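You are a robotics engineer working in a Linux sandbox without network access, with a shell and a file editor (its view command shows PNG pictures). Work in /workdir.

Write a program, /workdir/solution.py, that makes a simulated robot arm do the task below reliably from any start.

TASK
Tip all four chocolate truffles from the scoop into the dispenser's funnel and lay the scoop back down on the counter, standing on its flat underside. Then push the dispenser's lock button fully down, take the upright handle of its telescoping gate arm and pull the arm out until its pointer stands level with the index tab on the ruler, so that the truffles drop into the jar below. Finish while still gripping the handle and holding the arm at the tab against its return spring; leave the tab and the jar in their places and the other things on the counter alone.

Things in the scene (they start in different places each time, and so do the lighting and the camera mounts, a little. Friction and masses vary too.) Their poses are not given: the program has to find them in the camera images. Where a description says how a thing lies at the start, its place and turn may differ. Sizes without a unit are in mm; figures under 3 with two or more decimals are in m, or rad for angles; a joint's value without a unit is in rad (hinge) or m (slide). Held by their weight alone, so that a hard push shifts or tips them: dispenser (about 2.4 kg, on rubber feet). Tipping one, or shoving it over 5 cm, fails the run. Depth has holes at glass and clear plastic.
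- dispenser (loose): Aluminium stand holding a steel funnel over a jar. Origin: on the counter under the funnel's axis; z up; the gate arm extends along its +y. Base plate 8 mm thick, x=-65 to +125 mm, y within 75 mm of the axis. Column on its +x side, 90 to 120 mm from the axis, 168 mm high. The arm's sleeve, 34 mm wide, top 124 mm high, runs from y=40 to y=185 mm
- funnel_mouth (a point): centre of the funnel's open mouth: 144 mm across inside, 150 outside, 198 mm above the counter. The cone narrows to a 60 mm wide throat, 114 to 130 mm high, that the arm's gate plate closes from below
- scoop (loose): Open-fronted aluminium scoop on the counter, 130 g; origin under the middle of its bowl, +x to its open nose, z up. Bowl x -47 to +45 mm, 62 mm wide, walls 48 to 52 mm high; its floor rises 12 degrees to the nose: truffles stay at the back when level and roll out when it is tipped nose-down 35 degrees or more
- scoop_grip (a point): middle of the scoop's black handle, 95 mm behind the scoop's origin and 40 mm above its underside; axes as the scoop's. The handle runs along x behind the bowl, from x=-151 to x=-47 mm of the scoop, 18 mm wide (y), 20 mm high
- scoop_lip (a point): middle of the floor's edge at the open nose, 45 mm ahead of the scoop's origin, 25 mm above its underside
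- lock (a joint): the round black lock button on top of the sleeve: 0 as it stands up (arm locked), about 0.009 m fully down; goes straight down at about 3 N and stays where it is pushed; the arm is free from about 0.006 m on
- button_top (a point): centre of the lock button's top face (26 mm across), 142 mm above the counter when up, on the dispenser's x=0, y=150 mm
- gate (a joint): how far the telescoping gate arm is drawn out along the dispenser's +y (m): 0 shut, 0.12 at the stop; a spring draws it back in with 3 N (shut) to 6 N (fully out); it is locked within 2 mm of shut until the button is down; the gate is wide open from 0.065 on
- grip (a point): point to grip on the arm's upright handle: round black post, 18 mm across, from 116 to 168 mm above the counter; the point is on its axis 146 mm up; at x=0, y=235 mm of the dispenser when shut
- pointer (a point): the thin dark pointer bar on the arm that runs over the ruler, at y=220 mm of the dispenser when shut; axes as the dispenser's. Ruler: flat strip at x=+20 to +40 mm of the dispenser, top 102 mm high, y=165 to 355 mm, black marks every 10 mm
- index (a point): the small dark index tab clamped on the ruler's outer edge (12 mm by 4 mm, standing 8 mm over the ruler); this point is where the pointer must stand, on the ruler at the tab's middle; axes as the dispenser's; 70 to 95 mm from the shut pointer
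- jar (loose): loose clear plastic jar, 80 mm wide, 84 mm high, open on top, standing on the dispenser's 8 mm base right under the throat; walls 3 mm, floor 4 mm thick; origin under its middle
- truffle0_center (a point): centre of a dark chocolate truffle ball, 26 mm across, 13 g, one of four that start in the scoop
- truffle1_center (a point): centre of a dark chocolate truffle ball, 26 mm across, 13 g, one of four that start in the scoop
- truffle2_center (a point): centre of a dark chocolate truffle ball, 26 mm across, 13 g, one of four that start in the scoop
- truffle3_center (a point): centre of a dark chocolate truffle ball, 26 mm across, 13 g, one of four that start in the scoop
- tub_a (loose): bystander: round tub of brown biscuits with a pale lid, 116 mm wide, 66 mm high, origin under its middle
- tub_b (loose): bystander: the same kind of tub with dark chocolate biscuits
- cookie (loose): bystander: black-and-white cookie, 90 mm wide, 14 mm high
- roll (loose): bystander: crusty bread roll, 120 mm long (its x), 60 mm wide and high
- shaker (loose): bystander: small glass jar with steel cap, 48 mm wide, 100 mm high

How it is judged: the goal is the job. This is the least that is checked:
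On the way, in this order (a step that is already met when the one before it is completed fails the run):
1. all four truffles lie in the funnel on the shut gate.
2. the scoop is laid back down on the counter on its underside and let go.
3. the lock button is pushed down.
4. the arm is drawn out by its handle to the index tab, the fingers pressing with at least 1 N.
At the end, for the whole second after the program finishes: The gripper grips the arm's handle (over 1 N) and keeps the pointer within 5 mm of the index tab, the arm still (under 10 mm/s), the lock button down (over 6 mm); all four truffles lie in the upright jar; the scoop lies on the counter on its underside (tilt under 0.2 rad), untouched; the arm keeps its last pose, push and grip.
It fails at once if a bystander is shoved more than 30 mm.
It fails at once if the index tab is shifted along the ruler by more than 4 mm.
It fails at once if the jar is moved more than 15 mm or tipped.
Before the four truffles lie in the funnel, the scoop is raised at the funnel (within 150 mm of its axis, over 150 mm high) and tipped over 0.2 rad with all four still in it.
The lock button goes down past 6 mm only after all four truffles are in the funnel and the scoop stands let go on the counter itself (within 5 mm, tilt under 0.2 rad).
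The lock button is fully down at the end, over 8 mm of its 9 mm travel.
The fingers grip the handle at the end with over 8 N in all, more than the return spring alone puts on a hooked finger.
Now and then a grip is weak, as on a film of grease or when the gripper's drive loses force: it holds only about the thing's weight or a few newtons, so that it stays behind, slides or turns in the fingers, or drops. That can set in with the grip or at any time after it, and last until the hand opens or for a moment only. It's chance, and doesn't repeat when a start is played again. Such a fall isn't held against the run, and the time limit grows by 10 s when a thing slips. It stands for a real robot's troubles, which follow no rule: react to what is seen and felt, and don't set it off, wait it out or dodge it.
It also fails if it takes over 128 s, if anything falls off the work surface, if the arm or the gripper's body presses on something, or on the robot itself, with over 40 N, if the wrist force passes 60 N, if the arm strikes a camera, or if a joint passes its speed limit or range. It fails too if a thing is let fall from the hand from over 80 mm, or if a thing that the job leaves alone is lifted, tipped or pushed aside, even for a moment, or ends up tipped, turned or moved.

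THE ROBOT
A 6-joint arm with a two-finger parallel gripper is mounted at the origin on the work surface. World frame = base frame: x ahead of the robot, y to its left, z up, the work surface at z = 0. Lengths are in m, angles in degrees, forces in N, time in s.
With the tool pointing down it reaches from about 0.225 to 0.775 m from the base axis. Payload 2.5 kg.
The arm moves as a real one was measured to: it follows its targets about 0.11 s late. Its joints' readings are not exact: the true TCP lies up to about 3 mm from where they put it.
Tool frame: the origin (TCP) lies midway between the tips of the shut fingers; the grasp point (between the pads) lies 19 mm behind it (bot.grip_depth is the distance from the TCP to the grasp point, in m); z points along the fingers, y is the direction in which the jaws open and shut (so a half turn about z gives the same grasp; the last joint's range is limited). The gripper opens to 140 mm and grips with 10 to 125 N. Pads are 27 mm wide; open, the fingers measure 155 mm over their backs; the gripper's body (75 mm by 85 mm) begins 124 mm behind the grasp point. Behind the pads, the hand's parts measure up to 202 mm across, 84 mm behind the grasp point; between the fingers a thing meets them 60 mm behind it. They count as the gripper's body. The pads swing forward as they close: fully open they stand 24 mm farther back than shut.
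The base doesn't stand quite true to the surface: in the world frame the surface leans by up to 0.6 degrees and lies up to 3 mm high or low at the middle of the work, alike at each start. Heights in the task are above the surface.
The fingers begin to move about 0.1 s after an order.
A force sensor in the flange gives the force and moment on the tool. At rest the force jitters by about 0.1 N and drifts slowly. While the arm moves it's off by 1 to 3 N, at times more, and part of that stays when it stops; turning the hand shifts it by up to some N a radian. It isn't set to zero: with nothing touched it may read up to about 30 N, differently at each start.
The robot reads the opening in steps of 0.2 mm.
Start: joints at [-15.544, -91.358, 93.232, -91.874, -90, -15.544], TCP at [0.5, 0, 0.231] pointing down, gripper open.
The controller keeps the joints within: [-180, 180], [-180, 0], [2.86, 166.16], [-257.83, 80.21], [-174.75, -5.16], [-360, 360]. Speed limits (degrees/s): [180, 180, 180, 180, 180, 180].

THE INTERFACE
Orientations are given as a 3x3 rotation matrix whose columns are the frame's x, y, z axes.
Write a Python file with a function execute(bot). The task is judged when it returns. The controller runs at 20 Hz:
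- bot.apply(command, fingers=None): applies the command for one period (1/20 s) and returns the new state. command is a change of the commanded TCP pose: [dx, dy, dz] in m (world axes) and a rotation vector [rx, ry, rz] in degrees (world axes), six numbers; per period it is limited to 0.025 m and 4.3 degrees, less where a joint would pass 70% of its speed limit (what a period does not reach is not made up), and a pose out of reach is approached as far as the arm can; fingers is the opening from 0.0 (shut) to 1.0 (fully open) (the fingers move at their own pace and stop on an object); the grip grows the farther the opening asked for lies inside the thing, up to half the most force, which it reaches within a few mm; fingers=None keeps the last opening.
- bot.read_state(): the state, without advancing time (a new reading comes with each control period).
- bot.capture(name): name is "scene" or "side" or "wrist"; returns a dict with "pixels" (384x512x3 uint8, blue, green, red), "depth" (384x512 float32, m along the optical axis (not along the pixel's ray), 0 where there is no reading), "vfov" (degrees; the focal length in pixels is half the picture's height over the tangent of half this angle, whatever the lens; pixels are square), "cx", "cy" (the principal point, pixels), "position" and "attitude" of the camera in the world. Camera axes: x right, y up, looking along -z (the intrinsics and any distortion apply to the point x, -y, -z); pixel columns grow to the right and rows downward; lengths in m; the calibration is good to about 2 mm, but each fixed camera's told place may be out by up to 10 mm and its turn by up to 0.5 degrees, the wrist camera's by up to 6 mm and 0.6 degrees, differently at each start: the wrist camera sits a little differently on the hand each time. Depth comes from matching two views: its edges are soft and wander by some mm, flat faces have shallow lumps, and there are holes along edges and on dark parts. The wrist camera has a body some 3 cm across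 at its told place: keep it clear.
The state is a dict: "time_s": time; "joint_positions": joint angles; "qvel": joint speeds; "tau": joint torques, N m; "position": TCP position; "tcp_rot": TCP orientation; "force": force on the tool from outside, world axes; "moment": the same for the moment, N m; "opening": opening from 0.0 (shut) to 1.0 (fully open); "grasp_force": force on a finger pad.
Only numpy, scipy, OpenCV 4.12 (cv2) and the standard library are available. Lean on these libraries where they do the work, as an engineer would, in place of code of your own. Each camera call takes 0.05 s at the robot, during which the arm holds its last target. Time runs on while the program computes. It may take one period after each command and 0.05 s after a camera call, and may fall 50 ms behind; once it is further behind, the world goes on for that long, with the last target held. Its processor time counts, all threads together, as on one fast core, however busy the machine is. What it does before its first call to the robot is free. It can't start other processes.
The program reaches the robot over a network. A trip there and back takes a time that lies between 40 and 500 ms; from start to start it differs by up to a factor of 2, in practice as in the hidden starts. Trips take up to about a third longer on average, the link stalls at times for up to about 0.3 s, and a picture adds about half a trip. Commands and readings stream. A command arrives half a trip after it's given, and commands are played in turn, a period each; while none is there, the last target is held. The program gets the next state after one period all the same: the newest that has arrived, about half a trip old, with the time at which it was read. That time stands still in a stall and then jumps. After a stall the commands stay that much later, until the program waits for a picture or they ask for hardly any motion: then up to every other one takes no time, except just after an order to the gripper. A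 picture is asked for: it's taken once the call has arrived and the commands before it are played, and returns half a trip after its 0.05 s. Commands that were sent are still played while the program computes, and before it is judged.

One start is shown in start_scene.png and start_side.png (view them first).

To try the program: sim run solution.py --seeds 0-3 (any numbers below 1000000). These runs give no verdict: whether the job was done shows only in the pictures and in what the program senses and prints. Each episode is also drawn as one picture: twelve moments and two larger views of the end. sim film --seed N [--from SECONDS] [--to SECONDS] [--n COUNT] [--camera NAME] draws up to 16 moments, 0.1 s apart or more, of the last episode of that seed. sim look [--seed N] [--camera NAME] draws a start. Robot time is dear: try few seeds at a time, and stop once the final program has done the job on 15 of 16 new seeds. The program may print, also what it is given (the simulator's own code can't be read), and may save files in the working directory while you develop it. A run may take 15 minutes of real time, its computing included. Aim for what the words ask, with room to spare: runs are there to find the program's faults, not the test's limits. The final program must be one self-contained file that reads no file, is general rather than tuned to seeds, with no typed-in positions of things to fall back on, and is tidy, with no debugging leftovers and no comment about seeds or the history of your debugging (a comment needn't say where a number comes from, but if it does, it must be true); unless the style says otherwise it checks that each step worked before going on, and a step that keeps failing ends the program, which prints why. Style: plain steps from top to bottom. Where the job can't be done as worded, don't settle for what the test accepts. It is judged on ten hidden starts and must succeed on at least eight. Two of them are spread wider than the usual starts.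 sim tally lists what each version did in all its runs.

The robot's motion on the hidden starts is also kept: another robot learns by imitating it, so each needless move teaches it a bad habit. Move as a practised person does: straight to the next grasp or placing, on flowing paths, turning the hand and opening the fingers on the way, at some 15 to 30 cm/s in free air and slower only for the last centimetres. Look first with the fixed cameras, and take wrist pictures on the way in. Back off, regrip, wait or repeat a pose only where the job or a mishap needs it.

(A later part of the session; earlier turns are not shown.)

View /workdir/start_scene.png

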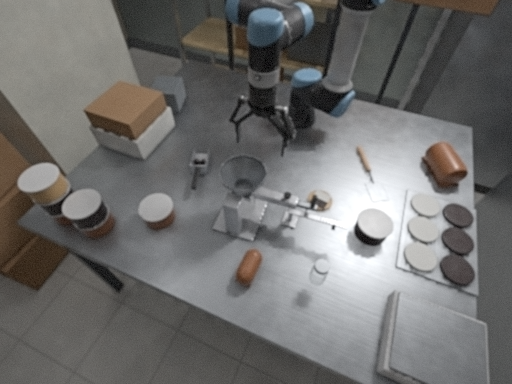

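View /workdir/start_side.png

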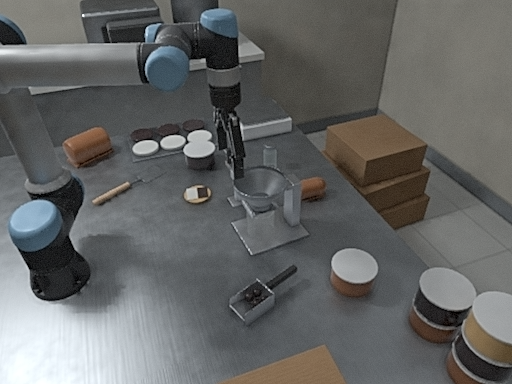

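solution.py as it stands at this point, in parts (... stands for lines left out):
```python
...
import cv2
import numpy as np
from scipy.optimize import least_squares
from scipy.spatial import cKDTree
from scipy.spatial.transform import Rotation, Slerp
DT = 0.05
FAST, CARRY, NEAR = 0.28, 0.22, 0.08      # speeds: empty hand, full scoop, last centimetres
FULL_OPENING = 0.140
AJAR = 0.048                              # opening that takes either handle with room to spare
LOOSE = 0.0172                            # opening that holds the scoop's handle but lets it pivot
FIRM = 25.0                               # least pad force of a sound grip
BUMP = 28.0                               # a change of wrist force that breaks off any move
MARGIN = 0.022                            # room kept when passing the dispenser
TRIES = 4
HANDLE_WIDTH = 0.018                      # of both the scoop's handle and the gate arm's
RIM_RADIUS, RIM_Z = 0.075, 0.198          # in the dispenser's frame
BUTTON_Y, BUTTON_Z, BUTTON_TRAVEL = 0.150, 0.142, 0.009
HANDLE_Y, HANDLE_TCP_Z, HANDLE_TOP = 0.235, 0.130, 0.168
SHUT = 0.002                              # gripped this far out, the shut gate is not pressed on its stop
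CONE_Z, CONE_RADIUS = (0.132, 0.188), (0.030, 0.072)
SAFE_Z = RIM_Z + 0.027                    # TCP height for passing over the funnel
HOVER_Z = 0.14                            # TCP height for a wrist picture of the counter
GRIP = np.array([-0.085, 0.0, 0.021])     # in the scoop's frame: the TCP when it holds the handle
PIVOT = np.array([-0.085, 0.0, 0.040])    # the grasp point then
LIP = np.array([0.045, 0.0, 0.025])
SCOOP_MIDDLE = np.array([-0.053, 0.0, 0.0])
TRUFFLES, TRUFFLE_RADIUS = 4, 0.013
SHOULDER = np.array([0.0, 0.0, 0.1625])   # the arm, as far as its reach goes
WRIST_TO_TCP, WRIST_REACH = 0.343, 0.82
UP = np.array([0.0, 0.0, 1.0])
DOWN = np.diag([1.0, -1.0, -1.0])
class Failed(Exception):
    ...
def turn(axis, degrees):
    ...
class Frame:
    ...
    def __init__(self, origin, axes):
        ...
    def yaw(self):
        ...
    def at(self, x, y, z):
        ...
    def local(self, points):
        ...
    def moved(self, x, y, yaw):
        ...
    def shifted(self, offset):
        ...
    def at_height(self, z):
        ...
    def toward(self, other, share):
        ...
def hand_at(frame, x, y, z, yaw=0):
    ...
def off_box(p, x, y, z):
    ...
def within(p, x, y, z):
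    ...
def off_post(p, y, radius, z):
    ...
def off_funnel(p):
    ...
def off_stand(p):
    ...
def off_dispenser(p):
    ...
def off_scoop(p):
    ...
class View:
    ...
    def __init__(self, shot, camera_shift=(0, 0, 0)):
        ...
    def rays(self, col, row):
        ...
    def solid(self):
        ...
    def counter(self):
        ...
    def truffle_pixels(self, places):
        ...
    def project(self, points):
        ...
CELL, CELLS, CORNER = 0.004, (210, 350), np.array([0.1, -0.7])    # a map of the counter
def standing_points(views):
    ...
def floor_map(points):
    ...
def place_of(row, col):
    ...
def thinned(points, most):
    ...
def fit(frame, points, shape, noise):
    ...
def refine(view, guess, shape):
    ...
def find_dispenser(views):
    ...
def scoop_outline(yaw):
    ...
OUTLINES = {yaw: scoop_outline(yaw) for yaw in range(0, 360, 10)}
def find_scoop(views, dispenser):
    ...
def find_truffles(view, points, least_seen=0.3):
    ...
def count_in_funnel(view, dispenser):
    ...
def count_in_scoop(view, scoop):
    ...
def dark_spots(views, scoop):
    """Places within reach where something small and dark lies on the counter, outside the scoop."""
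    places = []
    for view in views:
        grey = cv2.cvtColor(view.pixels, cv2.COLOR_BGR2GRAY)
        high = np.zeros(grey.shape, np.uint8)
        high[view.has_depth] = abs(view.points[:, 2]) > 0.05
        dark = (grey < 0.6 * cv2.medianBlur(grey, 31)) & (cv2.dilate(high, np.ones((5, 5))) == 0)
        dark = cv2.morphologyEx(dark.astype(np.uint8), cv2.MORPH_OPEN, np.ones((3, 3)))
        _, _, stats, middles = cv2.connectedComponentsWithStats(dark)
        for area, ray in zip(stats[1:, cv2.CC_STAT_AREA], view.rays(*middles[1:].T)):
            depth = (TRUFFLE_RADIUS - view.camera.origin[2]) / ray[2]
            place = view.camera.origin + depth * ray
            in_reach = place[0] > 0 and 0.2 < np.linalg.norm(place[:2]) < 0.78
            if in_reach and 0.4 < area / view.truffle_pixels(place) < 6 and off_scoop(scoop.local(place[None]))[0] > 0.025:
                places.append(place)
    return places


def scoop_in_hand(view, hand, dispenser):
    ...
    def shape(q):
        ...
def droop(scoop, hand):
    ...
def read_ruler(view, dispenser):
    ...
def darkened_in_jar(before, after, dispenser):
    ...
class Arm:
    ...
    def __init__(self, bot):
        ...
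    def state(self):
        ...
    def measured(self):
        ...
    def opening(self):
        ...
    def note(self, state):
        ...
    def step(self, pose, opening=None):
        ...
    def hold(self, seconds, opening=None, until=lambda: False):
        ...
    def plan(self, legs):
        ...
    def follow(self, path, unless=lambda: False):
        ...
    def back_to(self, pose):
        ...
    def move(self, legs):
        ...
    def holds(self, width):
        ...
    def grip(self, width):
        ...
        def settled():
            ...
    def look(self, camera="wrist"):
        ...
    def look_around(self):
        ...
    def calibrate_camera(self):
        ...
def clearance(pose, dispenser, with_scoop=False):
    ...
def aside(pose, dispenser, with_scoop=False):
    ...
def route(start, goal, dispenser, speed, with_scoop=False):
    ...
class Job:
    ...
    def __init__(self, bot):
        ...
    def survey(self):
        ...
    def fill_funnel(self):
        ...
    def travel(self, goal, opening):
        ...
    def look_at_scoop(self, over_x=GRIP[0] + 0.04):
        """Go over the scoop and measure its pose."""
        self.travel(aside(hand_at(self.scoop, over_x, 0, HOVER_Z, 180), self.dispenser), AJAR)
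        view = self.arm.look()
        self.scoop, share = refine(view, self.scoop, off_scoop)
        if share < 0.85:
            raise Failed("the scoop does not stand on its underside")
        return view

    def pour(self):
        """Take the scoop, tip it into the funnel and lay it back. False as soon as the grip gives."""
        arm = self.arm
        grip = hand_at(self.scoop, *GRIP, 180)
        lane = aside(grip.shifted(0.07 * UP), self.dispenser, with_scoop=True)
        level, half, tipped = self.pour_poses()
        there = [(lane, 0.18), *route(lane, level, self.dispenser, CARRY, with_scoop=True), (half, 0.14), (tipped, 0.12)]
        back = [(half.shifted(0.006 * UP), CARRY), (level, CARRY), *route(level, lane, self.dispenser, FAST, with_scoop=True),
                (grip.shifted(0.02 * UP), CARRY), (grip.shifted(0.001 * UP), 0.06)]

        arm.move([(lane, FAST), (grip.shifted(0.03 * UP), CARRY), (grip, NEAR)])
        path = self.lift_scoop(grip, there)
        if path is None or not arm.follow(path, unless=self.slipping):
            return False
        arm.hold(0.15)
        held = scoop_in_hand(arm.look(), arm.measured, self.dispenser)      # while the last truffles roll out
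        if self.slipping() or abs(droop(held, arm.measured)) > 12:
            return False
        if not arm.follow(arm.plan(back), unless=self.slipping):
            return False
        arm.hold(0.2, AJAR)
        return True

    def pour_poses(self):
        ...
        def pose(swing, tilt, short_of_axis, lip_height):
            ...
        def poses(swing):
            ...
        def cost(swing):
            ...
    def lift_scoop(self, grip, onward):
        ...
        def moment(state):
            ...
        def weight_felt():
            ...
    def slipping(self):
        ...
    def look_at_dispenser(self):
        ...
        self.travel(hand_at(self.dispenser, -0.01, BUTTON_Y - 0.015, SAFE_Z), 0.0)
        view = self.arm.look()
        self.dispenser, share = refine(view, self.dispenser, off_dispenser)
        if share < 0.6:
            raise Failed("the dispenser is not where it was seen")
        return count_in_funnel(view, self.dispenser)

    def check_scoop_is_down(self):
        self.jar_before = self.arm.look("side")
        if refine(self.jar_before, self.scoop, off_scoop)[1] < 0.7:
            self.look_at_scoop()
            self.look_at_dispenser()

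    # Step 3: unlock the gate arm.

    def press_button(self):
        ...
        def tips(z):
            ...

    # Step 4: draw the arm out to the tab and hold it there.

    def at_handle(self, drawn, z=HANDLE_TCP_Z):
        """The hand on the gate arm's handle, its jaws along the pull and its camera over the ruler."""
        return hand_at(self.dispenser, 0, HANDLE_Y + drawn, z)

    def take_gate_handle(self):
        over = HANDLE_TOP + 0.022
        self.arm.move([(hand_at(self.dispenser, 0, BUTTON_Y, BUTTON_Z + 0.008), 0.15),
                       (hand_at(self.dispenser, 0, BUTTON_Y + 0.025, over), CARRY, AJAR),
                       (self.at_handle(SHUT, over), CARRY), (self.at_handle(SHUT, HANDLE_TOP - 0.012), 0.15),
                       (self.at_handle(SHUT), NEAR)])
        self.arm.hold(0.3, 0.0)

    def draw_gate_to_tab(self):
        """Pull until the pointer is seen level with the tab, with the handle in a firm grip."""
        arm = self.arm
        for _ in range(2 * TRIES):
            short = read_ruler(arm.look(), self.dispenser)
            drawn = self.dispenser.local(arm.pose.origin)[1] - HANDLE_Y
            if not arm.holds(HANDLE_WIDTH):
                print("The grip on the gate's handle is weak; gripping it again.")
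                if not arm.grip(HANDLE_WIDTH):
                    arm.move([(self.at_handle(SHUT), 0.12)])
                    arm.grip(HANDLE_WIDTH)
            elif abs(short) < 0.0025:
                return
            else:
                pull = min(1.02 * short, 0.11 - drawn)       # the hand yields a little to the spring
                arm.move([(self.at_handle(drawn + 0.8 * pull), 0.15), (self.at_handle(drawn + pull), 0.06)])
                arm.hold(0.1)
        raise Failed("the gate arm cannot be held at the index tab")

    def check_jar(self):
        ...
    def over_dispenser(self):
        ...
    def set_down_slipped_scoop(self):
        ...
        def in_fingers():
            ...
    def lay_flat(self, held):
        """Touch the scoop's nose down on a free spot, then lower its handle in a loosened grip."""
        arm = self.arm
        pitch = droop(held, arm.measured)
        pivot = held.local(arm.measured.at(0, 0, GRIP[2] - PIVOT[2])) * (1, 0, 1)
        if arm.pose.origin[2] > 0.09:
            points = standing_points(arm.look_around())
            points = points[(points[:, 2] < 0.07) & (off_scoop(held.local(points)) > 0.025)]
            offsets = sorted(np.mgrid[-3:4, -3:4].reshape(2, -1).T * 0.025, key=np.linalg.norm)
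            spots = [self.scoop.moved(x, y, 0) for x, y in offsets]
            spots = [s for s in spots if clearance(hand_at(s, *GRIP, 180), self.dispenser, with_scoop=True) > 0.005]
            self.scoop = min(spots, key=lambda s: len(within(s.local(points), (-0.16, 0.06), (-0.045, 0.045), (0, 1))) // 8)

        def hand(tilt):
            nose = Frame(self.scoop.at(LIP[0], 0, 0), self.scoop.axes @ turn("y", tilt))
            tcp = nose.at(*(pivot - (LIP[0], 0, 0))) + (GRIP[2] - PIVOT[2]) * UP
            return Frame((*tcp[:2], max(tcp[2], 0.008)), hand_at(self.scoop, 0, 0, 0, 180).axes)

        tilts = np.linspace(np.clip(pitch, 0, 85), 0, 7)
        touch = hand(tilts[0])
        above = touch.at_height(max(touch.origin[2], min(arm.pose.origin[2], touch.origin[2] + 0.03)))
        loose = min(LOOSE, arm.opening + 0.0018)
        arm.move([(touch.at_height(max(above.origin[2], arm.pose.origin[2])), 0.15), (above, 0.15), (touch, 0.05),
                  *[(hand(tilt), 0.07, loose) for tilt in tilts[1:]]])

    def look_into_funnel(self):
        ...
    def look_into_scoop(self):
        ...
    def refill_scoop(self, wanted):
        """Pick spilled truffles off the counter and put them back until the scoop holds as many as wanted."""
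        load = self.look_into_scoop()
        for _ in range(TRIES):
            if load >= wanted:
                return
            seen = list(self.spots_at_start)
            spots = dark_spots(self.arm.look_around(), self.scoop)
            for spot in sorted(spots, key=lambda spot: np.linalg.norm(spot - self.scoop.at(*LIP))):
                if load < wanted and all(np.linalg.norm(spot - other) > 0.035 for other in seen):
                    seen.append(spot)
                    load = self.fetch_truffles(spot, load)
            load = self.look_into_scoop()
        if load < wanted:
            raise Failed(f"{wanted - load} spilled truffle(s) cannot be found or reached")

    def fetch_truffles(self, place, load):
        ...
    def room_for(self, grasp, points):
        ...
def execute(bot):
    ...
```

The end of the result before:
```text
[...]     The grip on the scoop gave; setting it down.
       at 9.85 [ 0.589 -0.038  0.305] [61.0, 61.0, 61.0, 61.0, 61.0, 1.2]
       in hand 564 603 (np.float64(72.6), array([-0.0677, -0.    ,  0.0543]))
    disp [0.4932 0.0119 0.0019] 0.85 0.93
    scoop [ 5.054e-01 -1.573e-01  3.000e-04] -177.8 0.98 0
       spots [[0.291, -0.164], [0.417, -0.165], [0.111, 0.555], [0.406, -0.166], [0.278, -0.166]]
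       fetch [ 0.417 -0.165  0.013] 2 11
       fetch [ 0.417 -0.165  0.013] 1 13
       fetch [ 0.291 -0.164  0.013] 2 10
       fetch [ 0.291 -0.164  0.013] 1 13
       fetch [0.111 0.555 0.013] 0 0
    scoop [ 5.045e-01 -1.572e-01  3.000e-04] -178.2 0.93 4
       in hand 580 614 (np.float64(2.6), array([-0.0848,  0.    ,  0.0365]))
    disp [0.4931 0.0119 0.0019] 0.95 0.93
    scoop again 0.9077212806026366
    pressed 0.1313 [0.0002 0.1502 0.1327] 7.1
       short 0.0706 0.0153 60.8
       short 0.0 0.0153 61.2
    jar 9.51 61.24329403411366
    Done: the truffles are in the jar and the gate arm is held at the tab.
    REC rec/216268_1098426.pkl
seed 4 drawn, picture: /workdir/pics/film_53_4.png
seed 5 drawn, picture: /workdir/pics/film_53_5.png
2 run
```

```bash
cd /workdir; python3 - <<'E'
s=open('solution.py').read()
def rep(a,b,n=1):
    global s
    assert s.count(a)==1,a
    s=s.replace(a,b)
rep('''            in_reach = place[0] > 0 and 0.2 < np.linalg.norm(place[:2]) < 0.78
            if in_reach and 0.4 < area / view.truffle_pixels(place) < 6 and off_scoop(scoop.local(place[None]))[0] > 0.025:
''','''            in_reach = place[0] > 0 and 0.2 < np.linalg.norm(place[:2]) < 0.78
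            outside = off_scoop(scoop.local(place[None]))[0] > 0.025
            if in_reach and outside and 0.4 < area / view.truffle_pixels(place) < 6:
''')
rep('''        there = [(lane, 0.18), *route(lane, level, self.dispenser, CARRY, with_scoop=True), (half, 0.14), (tipped, 0.12)]
        back = [(half.shifted(0.006 * UP), CARRY), (level, CARRY), *route(level, lane, self.dispenser, FAST, with_scoop=True),
''','''        there = [(lane, 0.18), *route(lane, level, self.dispenser, CARRY, with_scoop=True),
                 (half, 0.14), (tipped, 0.12)]
        back = [(half.shifted(0.006 * UP), CARRY), (level, CARRY),
                *route(level, lane, self.dispenser, FAST, with_scoop=True),
''')
rep('''            self.scoop = min(spots, key=lambda s: len(within(s.local(points), (-0.16, 0.06), (-0.045, 0.045), (0, 1))) // 8)
''','''            footprint = (-0.16, 0.06), (-0.045, 0.045), (0, 1)
            self.scoop = min(spots, key=lambda s: len(within(s.local(points), *footprint)) // 8)
''')
rep('''            spots = dark_spots(self.arm.look_around(), self.scoop)
            for spot in sorted(spots, key=lambda spot: np.linalg.norm(spot - self.scoop.at(*LIP))):
''','''            lip = self.scoop.at(*LIP)
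            spots = [s for s in dark_spots(self.arm.look_around(), self.scoop) if np.linalg.norm(s - lip) < 0.55]
            for spot in sorted(spots, key=lambda s: np.linalg.norm(s - lip)):
''')
rep("if share < 0.85:","if share < 0.8:")
rep('''                pull = min(1.02 * short, 0.11 - drawn)       # the hand yields a little to the spring
''','''                # A little more than seen: the hand yields to the spring, and the tab looks nearer at a slant.
                pull = min(1.02 * short, 0.11 - drawn)
''')
rep('''            elif abs(short) < 0.0025:
                return
''','''            elif abs(short) < 0.0025:
                print(f"The pointer is {abs(short) * 1000:.1f} mm from the tab, "
                      f"in a grip of {arm.state['grasp_force']:.0f} N.")
                return
''')
rep('''    def check_scoop_is_down(self):
''','''    def check_scoop_is_down(self):
        """See from the side that the scoop stands on its underside, and look closer if in doubt."""
''')
rep('''    def take_gate_handle(self):
''','''    def take_gate_handle(self):
        """Rise off the button, open the fingers on the way over, come down around the handle and shut them."""
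''')
open('solution.py','w').write(s)
E
awk 'length>120{print FILENAME": "FNR": "length}' solution.py; sed -n 335,595p solution.py; sim run solution.py --seeds 200-207
```

```text
    points = p @ hand.axes.T + hand.origin
    points = thinned(points[(points[:, 2] > 0.014) & (off_dispenser(dispenser.local(points)) > 0.005)], 600)
    upright = turn("x", 90)
    jaw_plane = Frame(hand.at(0, 0, GRIP[2] - PIVOT[2]), hand.axes @ DOWN @ turn("z", 180) @ upright)

    def shape(q):
        return off_scoop(q @ upright.T + PIVOT)

    best, most = None, -1
    for pitch in range(0, 101, 25):
        frame, _ = fit(jaw_plane.moved(0, 0, -pitch), points, shape, 0.008)
        frame, _ = fit(frame, points, shape, 0.002)
        on_it = np.sum(shape(frame.local(points)) < 0.002)
        if on_it > most:
            axes = frame.axes @ upright.T
            best, most = Frame(frame.origin - axes @ PIVOT, axes), on_it
        if most > 0.9 * len(points):
            break
    return best


def droop(scoop, hand):
    """How far the scoop has turned nose-down in the hand."""
    nose = scoop.axes[:, 0] @ hand.axes
    return np.degrees(np.arctan2(nose[2], -nose[0]))


def read_ruler(view, dispenser):
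    """How much further out the index tab stands than the pointer."""
    p = dispenser.local(view.points)
    ruler = within(p, (0.024, 0.036), (0.2, 0.36), (0.09, 0.118))
    if len(ruler) < 100:
        raise Failed("the ruler is not to be seen")
    top = np.median(ruler[:, 2])
    pointer = ruler[ruler[:, 2] > top + 0.003]
    tab = within(p, (0.043, 0.056), (0.275, 0.330), (top - 0.006, top + 0.012))
    if len(pointer) < 8 or len(tab) < 16:
        raise Failed("the pointer or the index tab is not to be seen")
    fin = tab[tab[:, 2] >= np.percentile(tab[:, 2], 75)]
    return np.median(fin[:, 1]) - np.median(pointer[:, 1])


def darkened_in_jar(before, after, dispenser):
    """The area of the jar that has turned dark between two pictures, in truffles."""
    outline = np.array([dispenser.moved(0, 0, yaw).at(0.045, 0, z) for yaw in range(0, 360, 30) for z in (0, 0.06)])
    jar = np.zeros(after.pixels.shape[:2], np.uint8)
    cv2.fillConvexPoly(jar, cv2.convexHull(after.project(outline).astype(np.int32)), 1)
    was, now = (view.pixels.mean(axis=2)[jar > 0] for view in (before, after))
    return np.sum(now < 0.85 * was) / after.truffle_pixels(dispenser.origin)


# ---------------------------------------------------------------- moving

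class Arm:
    """The robot, with the pose last commanded and the readings so far."""

    def __init__(self, bot):
        self.bot = bot
        self.states = [bot.read_state()]
        self.pose = self.measured
        self.asked_opening = FULL_OPENING
        self.camera_shift = np.zeros(3)

    @property
    def state(self):
        return self.states[-1]

    @property
    def measured(self):
        return Frame(self.state["position"], self.state["tcp_rot"])

    @property
    def opening(self):
        return self.state["opening"] * FULL_OPENING

    def note(self, state):
        if state["time_s"] > self.state["time_s"]:
            self.states.append(state)

    def step(self, pose, opening=None):
        spin = Rotation.from_matrix(pose.axes @ self.pose.axes.T).as_rotvec(degrees=True)
        fingers = None
        if opening is not None and opening != self.asked_opening:
            self.asked_opening, fingers = opening, opening / FULL_OPENING
        self.note(self.bot.apply([*(pose.origin - self.pose.origin), *spin], fingers))
        self.pose = pose

    def hold(self, seconds, opening=None, until=lambda: False):
        for _ in range(round(seconds / DT)):
            if until():
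                return
            self.step(self.pose, opening)

    def plan(self, legs):
        """One flowing path with rounded corners, as a (pose, order to the fingers) for each period.

        A leg is (pose, speed), or (pose, speed, opening) to give the fingers an order as it begins.
        """
        poses, times = [self.pose], [0.0]
        for pose, speed, *_ in legs:
            angle = Rotation.from_matrix(pose.axes @ poses[-1].axes.T).magnitude()
            distance = np.linalg.norm(pose.origin - poses[-1].origin)
            times.append(times[-1] + max(distance / speed, angle / min(1.2, 5 * speed), 1e-3))
            poses.append(pose)
        window = np.hanning(11)[1:-1]
        t = np.clip(np.arange(2 - len(window), times[-1] / DT + len(window)) * DT, 0, times[-1])
        places = [np.interp(t, times, column) for column in np.transpose([pose.origin for pose in poses])]
        turns = Slerp(times, Rotation.from_matrix([pose.axes @ poses[0].axes.T for pose in poses]))(t).as_rotvec()
        rows = np.transpose([np.convolve(column, window / window.sum(), "valid") for column in (t, *places, *turns.T)])
        path = []
        for row in rows:
            orders = [None] + [leg[2] for leg, begin in zip(legs, times) if len(leg) > 2 and begin <= row[0]]
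            path.append((Frame(row[1:4], Rotation.from_rotvec(row[4:]).as_matrix() @ poses[0].axes), orders[-1]))
        return path

    def follow(self, path, unless=lambda: False):
        """Play a path. False if it was broken off, by a bump or by the given test."""
        force = self.state["force"]
        for pose, opening in path:
            self.step(pose, opening)
            if np.linalg.norm(self.state["force"] - force) > BUMP:
                self.back_to(self.measured)
                return False
            if unless():
                return False
        return True

    def back_to(self, pose):
        start = self.pose
        for share in np.linspace(0, 1, 7)[1:]:
            self.step(start.toward(pose, share))

    def move(self, legs):
        if not self.follow(self.plan(legs)):
            raise Failed("the hand ran into something")

    def holds(self, width):
        return self.state["grasp_force"] > FIRM and abs(self.opening - width) < 0.006

    def grip(self, width):
        """Shut the fingers, a second time if the first grip is weak. True if they hold a thing of that width."""
        def settled():
            last, now = self.states[-2:]
            return (self.opening < width + 0.008 and abs(now["opening"] - last["opening"]) < 0.002
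                    and abs(now["grasp_force"] - last["grasp_force"]) < 0.5)

        for _ in range(2):
            if self.asked_opening < width:
                self.hold(0.2, AJAR)
                self.hold(1.5, until=lambda: self.opening > AJAR - 0.005)
            self.hold(1.8, 0.0, until=settled)
            if self.holds(width) or self.opening < width / 2:
                break
        return self.holds(width)

    def look(self, camera="wrist"):
        shot = self.bot.capture(camera)
        self.note(self.bot.read_state())
        if np.linalg.norm(self.state["position"] - self.pose.origin) > 0.005 and max(abs(self.state["qvel"])) < 0.5:
            self.pose = self.measured        # the arm fell short of a pose at the edge of its reach
        return View(shot, self.camera_shift) if camera == "wrist" else View(shot)

    def look_around(self):
        return [self.look("scene"), self.look("side")]

    def calibrate_camera(self):
        """Correct the wrist camera's told place by where it sees the wide open pads. Returns that view."""
        shot = self.bot.capture("wrist")
        p = self.pose.local(View(shot).points)
        errors = []
        for side in (1, -1):
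            pad = within(p * (1, side, 1), (-0.03, 0.03), (0.055, 0.085), (-0.070, -0.012))
            middle = pad[pad[:, 2] < -0.035]
            front, face = np.percentile(middle[:, 0], 96), np.percentile(middle[:, 1], 40)
            tip = np.percentile(pad[abs(pad[:, 1] - face) < 0.0006, 2], 99.5)
            errors.append((front - 0.0135, side * (face - FULL_OPENING / 2), tip + 0.027))
        self.camera_shift = -np.transpose(shot["attitude"]) @ self.pose.axes @ np.mean(errors, axis=0)
        return View(shot, self.camera_shift)


def clearance(pose, dispenser, with_scoop=False):
    """The gap, seen from above, between the hand (and the scoop in it) and the dispenser's tall parts."""
    discs = np.array([(0, 0, RIM_RADIUS), (0.105, 0, 0.03), (0, BUTTON_Y, 0.04), (0, HANDLE_Y, 0.04)])
    centres = Frame(pose.origin, turn("z", pose.yaw)).local(np.array([dispenser.at(x, y, 0) for x, y, _ in discs]))
    gaps = off_box(centres, (-0.038, 0.038), (-0.075, 0.075), (-1, 1))
    if with_scoop:
        gaps = np.minimum(gaps, off_box(centres, (GRIP[0] - LIP[0], 0.07), (-0.031, 0.031), (-1, 1)))
    return np.min(gaps - discs[:, 2])


def aside(pose, dispenser, with_scoop=False):
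    """The pose, moved away from the dispenser just as far as it takes to rise past it."""
    away = (pose.origin - dispenser.origin) * (1, 1, 0)
    while clearance(pose, dispenser, with_scoop) < MARGIN:
        pose = pose.shifted(0.004 * away / np.linalg.norm(away))
    return pose


def route(start, goal, dispenser, speed, with_scoop=False):
    """Legs that lead straight to the goal, but up over the dispenser where that is in the way."""
    line = [start.toward(goal, share) for share in np.linspace(0, 1, 21)]
    blocked = [i for i, pose in enumerate(line) if clearance(pose, dispenser, with_scoop) < MARGIN]
    if not blocked:
        return [(goal, speed)]
    height = max(SAFE_Z, start.origin[2], goal.origin[2])
    up, down = line[max(blocked[0] - 1, 0)], line[min(blocked[-1] + 1, len(line) - 1)]
    return [(up.at_height(height), speed), (down.at_height(height), speed), (goal, speed)]


# ---------------------------------------------------------------- the job

class Job:
    """The steps of the job, and where the things were last seen."""

    def __init__(self, bot):
        self.arm = Arm(bot)
        self.dispenser = self.scoop = self.spots_at_start = self.jar_before = self.pad_force = None

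    # Step 1: find the things.

    def survey(self):
        """Find the dispenser and the scoop with the fixed cameras; the wrist camera pins down the funnel."""
        views = self.arm.look_around()
        self.dispenser = find_dispenser(views)
        self.scoop = find_scoop(views, self.dispenser)
        self.spots_at_start = dark_spots(views, self.scoop)
        funnel, share = refine(self.arm.calibrate_camera(), self.dispenser, off_funnel)
        if share > 0.6:
            self.dispenser = Frame(funnel.origin, self.dispenser.axes)

    # Step 2: tip the truffles into the funnel and lay the scoop back.

    def fill_funnel(self):
        """Get all the truffles from the scoop into the funnel, and the scoop back on the counter."""
        in_funnel = 0
        self.look_at_scoop()
        for _ in range(TRIES):
            since = len(self.arm.states)
            poured = self.pour()
            reached_funnel = self.over_dispenser() or any(s["tcp_rot"][2, 2] > -0.95 for s in self.arm.states[since:])
            if not poured:
                print("The grip on the scoop gave; setting it down.")
                self.set_down_slipped_scoop()
            if reached_funnel:
                if self.look_at_dispenser() >= TRUFFLES:
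                    return
                in_funnel = self.look_into_funnel()
                if in_funnel >= TRUFFLES:
                    self.look_at_dispenser()
                    return
            self.refill_scoop(TRUFFLES - in_funnel)
        raise Failed("the truffles did not all get into the funnel")

    def travel(self, goal, opening):
        """Take the empty hand to a pose, rising clear first if it is low, and set the fingers on the way."""
        start, legs = self.arm.pose, []
        if start.origin[2] < HOVER_Z - 0.03:
            clear = start.at_height(max(0.057, start.origin[2]))
            start = aside(clear.at_height(max(0.092, clear.origin[2])), self.dispenser)
            legs = [(clear, CARRY), (start, FAST)]
        self.arm.move(legs + [(*leg, opening) for leg in route(start, goal, self.dispenser, FAST)])
seed 200: ran (25.55 s, 0.53 s of it while the program computed)
  peaks (forces smoothed over 0.04 s; joint_speed as a share of its limit): {'wrist_N': 12.7, 'joint_speed': 0.49}
  printed:
    The pointer is 0.2 mm from the tab, in a grip of 61 N.
    Done: the truffles are in the jar and the gate arm is held at the tab.
seed 201: ran (25.94 s, 0.5 s of it while the program computed)
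  peaks (forces smoothed over 0.04 s; joint_speed as a share of its limit): {'wrist_N': 12.76, 'joint_speed': 0.5}
  printed:
    The pointer is 0.8 mm from the tab, in a grip of 62 N.
    Done: the truffles are in the jar and the gate arm is held at the tab.
seed 202: ran (25.18 s, 0.45 s of it while the program computed)
  peaks (forces smoothed over 0.04 s; joint_speed as a share of its limit): {'wrist_N': 12.89, 'joint_speed': 0.44}
  printed:
    The pointer is 0.0 mm from the tab, in a grip of 61 N.
    Done: the truffles are in the jar and the gate arm is held at the tab.
seed 203: ran (24.22 s, 0.56 s of it while the program computed)
  peaks (forces smoothed over 0.04 s; joint_speed as a share of its limit): {'wrist_N': 11.8, 'joint_speed': 0.47}
  printed:
    The pointer is 0.0 mm from the tab, in a grip of 61 N.
    Done: the truffles are in the jar and the gate arm is held at the tab.
seed 204: ran (26.58 s, 0.47 s of it while the program computed)
  peaks (forces smoothed over 0.04 s; joint_speed as a share of its limit): {'wrist_N': 12.22, 'joint_speed': 0.42}
  printed:
    The pointer is 0.5 mm from the tab, in a grip of 61 N.
    Done: the truffles are in the jar and the gate arm is held at the tab.
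seed 205: ran (26.29 s, 0.57 s of it while the program computed)
  peaks (forces smoothed over 0.04 s; joint_speed as a share of its limit): {'wrist_N': 10.25, 'joint_speed': 0.39}
  printed:
    The pointer is 0.2 mm from the tab, in a grip of 61 N.
    Done: the truffles are in the jar and the gate arm is held at the tab.
seed 206: ran (25.62 s, 0.52 s of it while the program computed)
  peaks (forces smoothed over 0.04 s; joint_speed as a share of its limit): {'wrist_N': 11.35, 'joint_speed': 0.34}
  printed:
    The pointer is 0.7 mm from the tab, in a grip of 61 N.
    Done: the truffles are in the jar and the gate arm is held at the tab.
seed 207: ran (24.24 s, 0.47 s of it while the program computed)
  peaks (forces smoothed over 0.04 s; joint_speed as a share of its limit): {'wrist_N': 11.67, 'joint_speed': 0.48}
  printed:
    The pointer is 0.7 mm from the tab, in a grip of 61 N.
    Done: the truffles are in the jar and the gate arm is held at the tab.
seed 200 drawn, picture: /workdir/pics/film_61_200.png
seed 201 drawn, picture: /workdir/pics/film_61_201.png
seed 202 drawn, picture: /workdir/pics/film_61_202.png
seed 203 drawn, picture: /workdir/pics/film_61_203.png
seed 204 drawn, picture: /workdir/pics/film_61_204.png
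seed 205 drawn, picture: /workdir/pics/film_61_205.png
seed 206 drawn, picture: /workdir/pics/film_61_206.png
seed 207 drawn, picture: /workdir/pics/film_61_207.png
8 run
```

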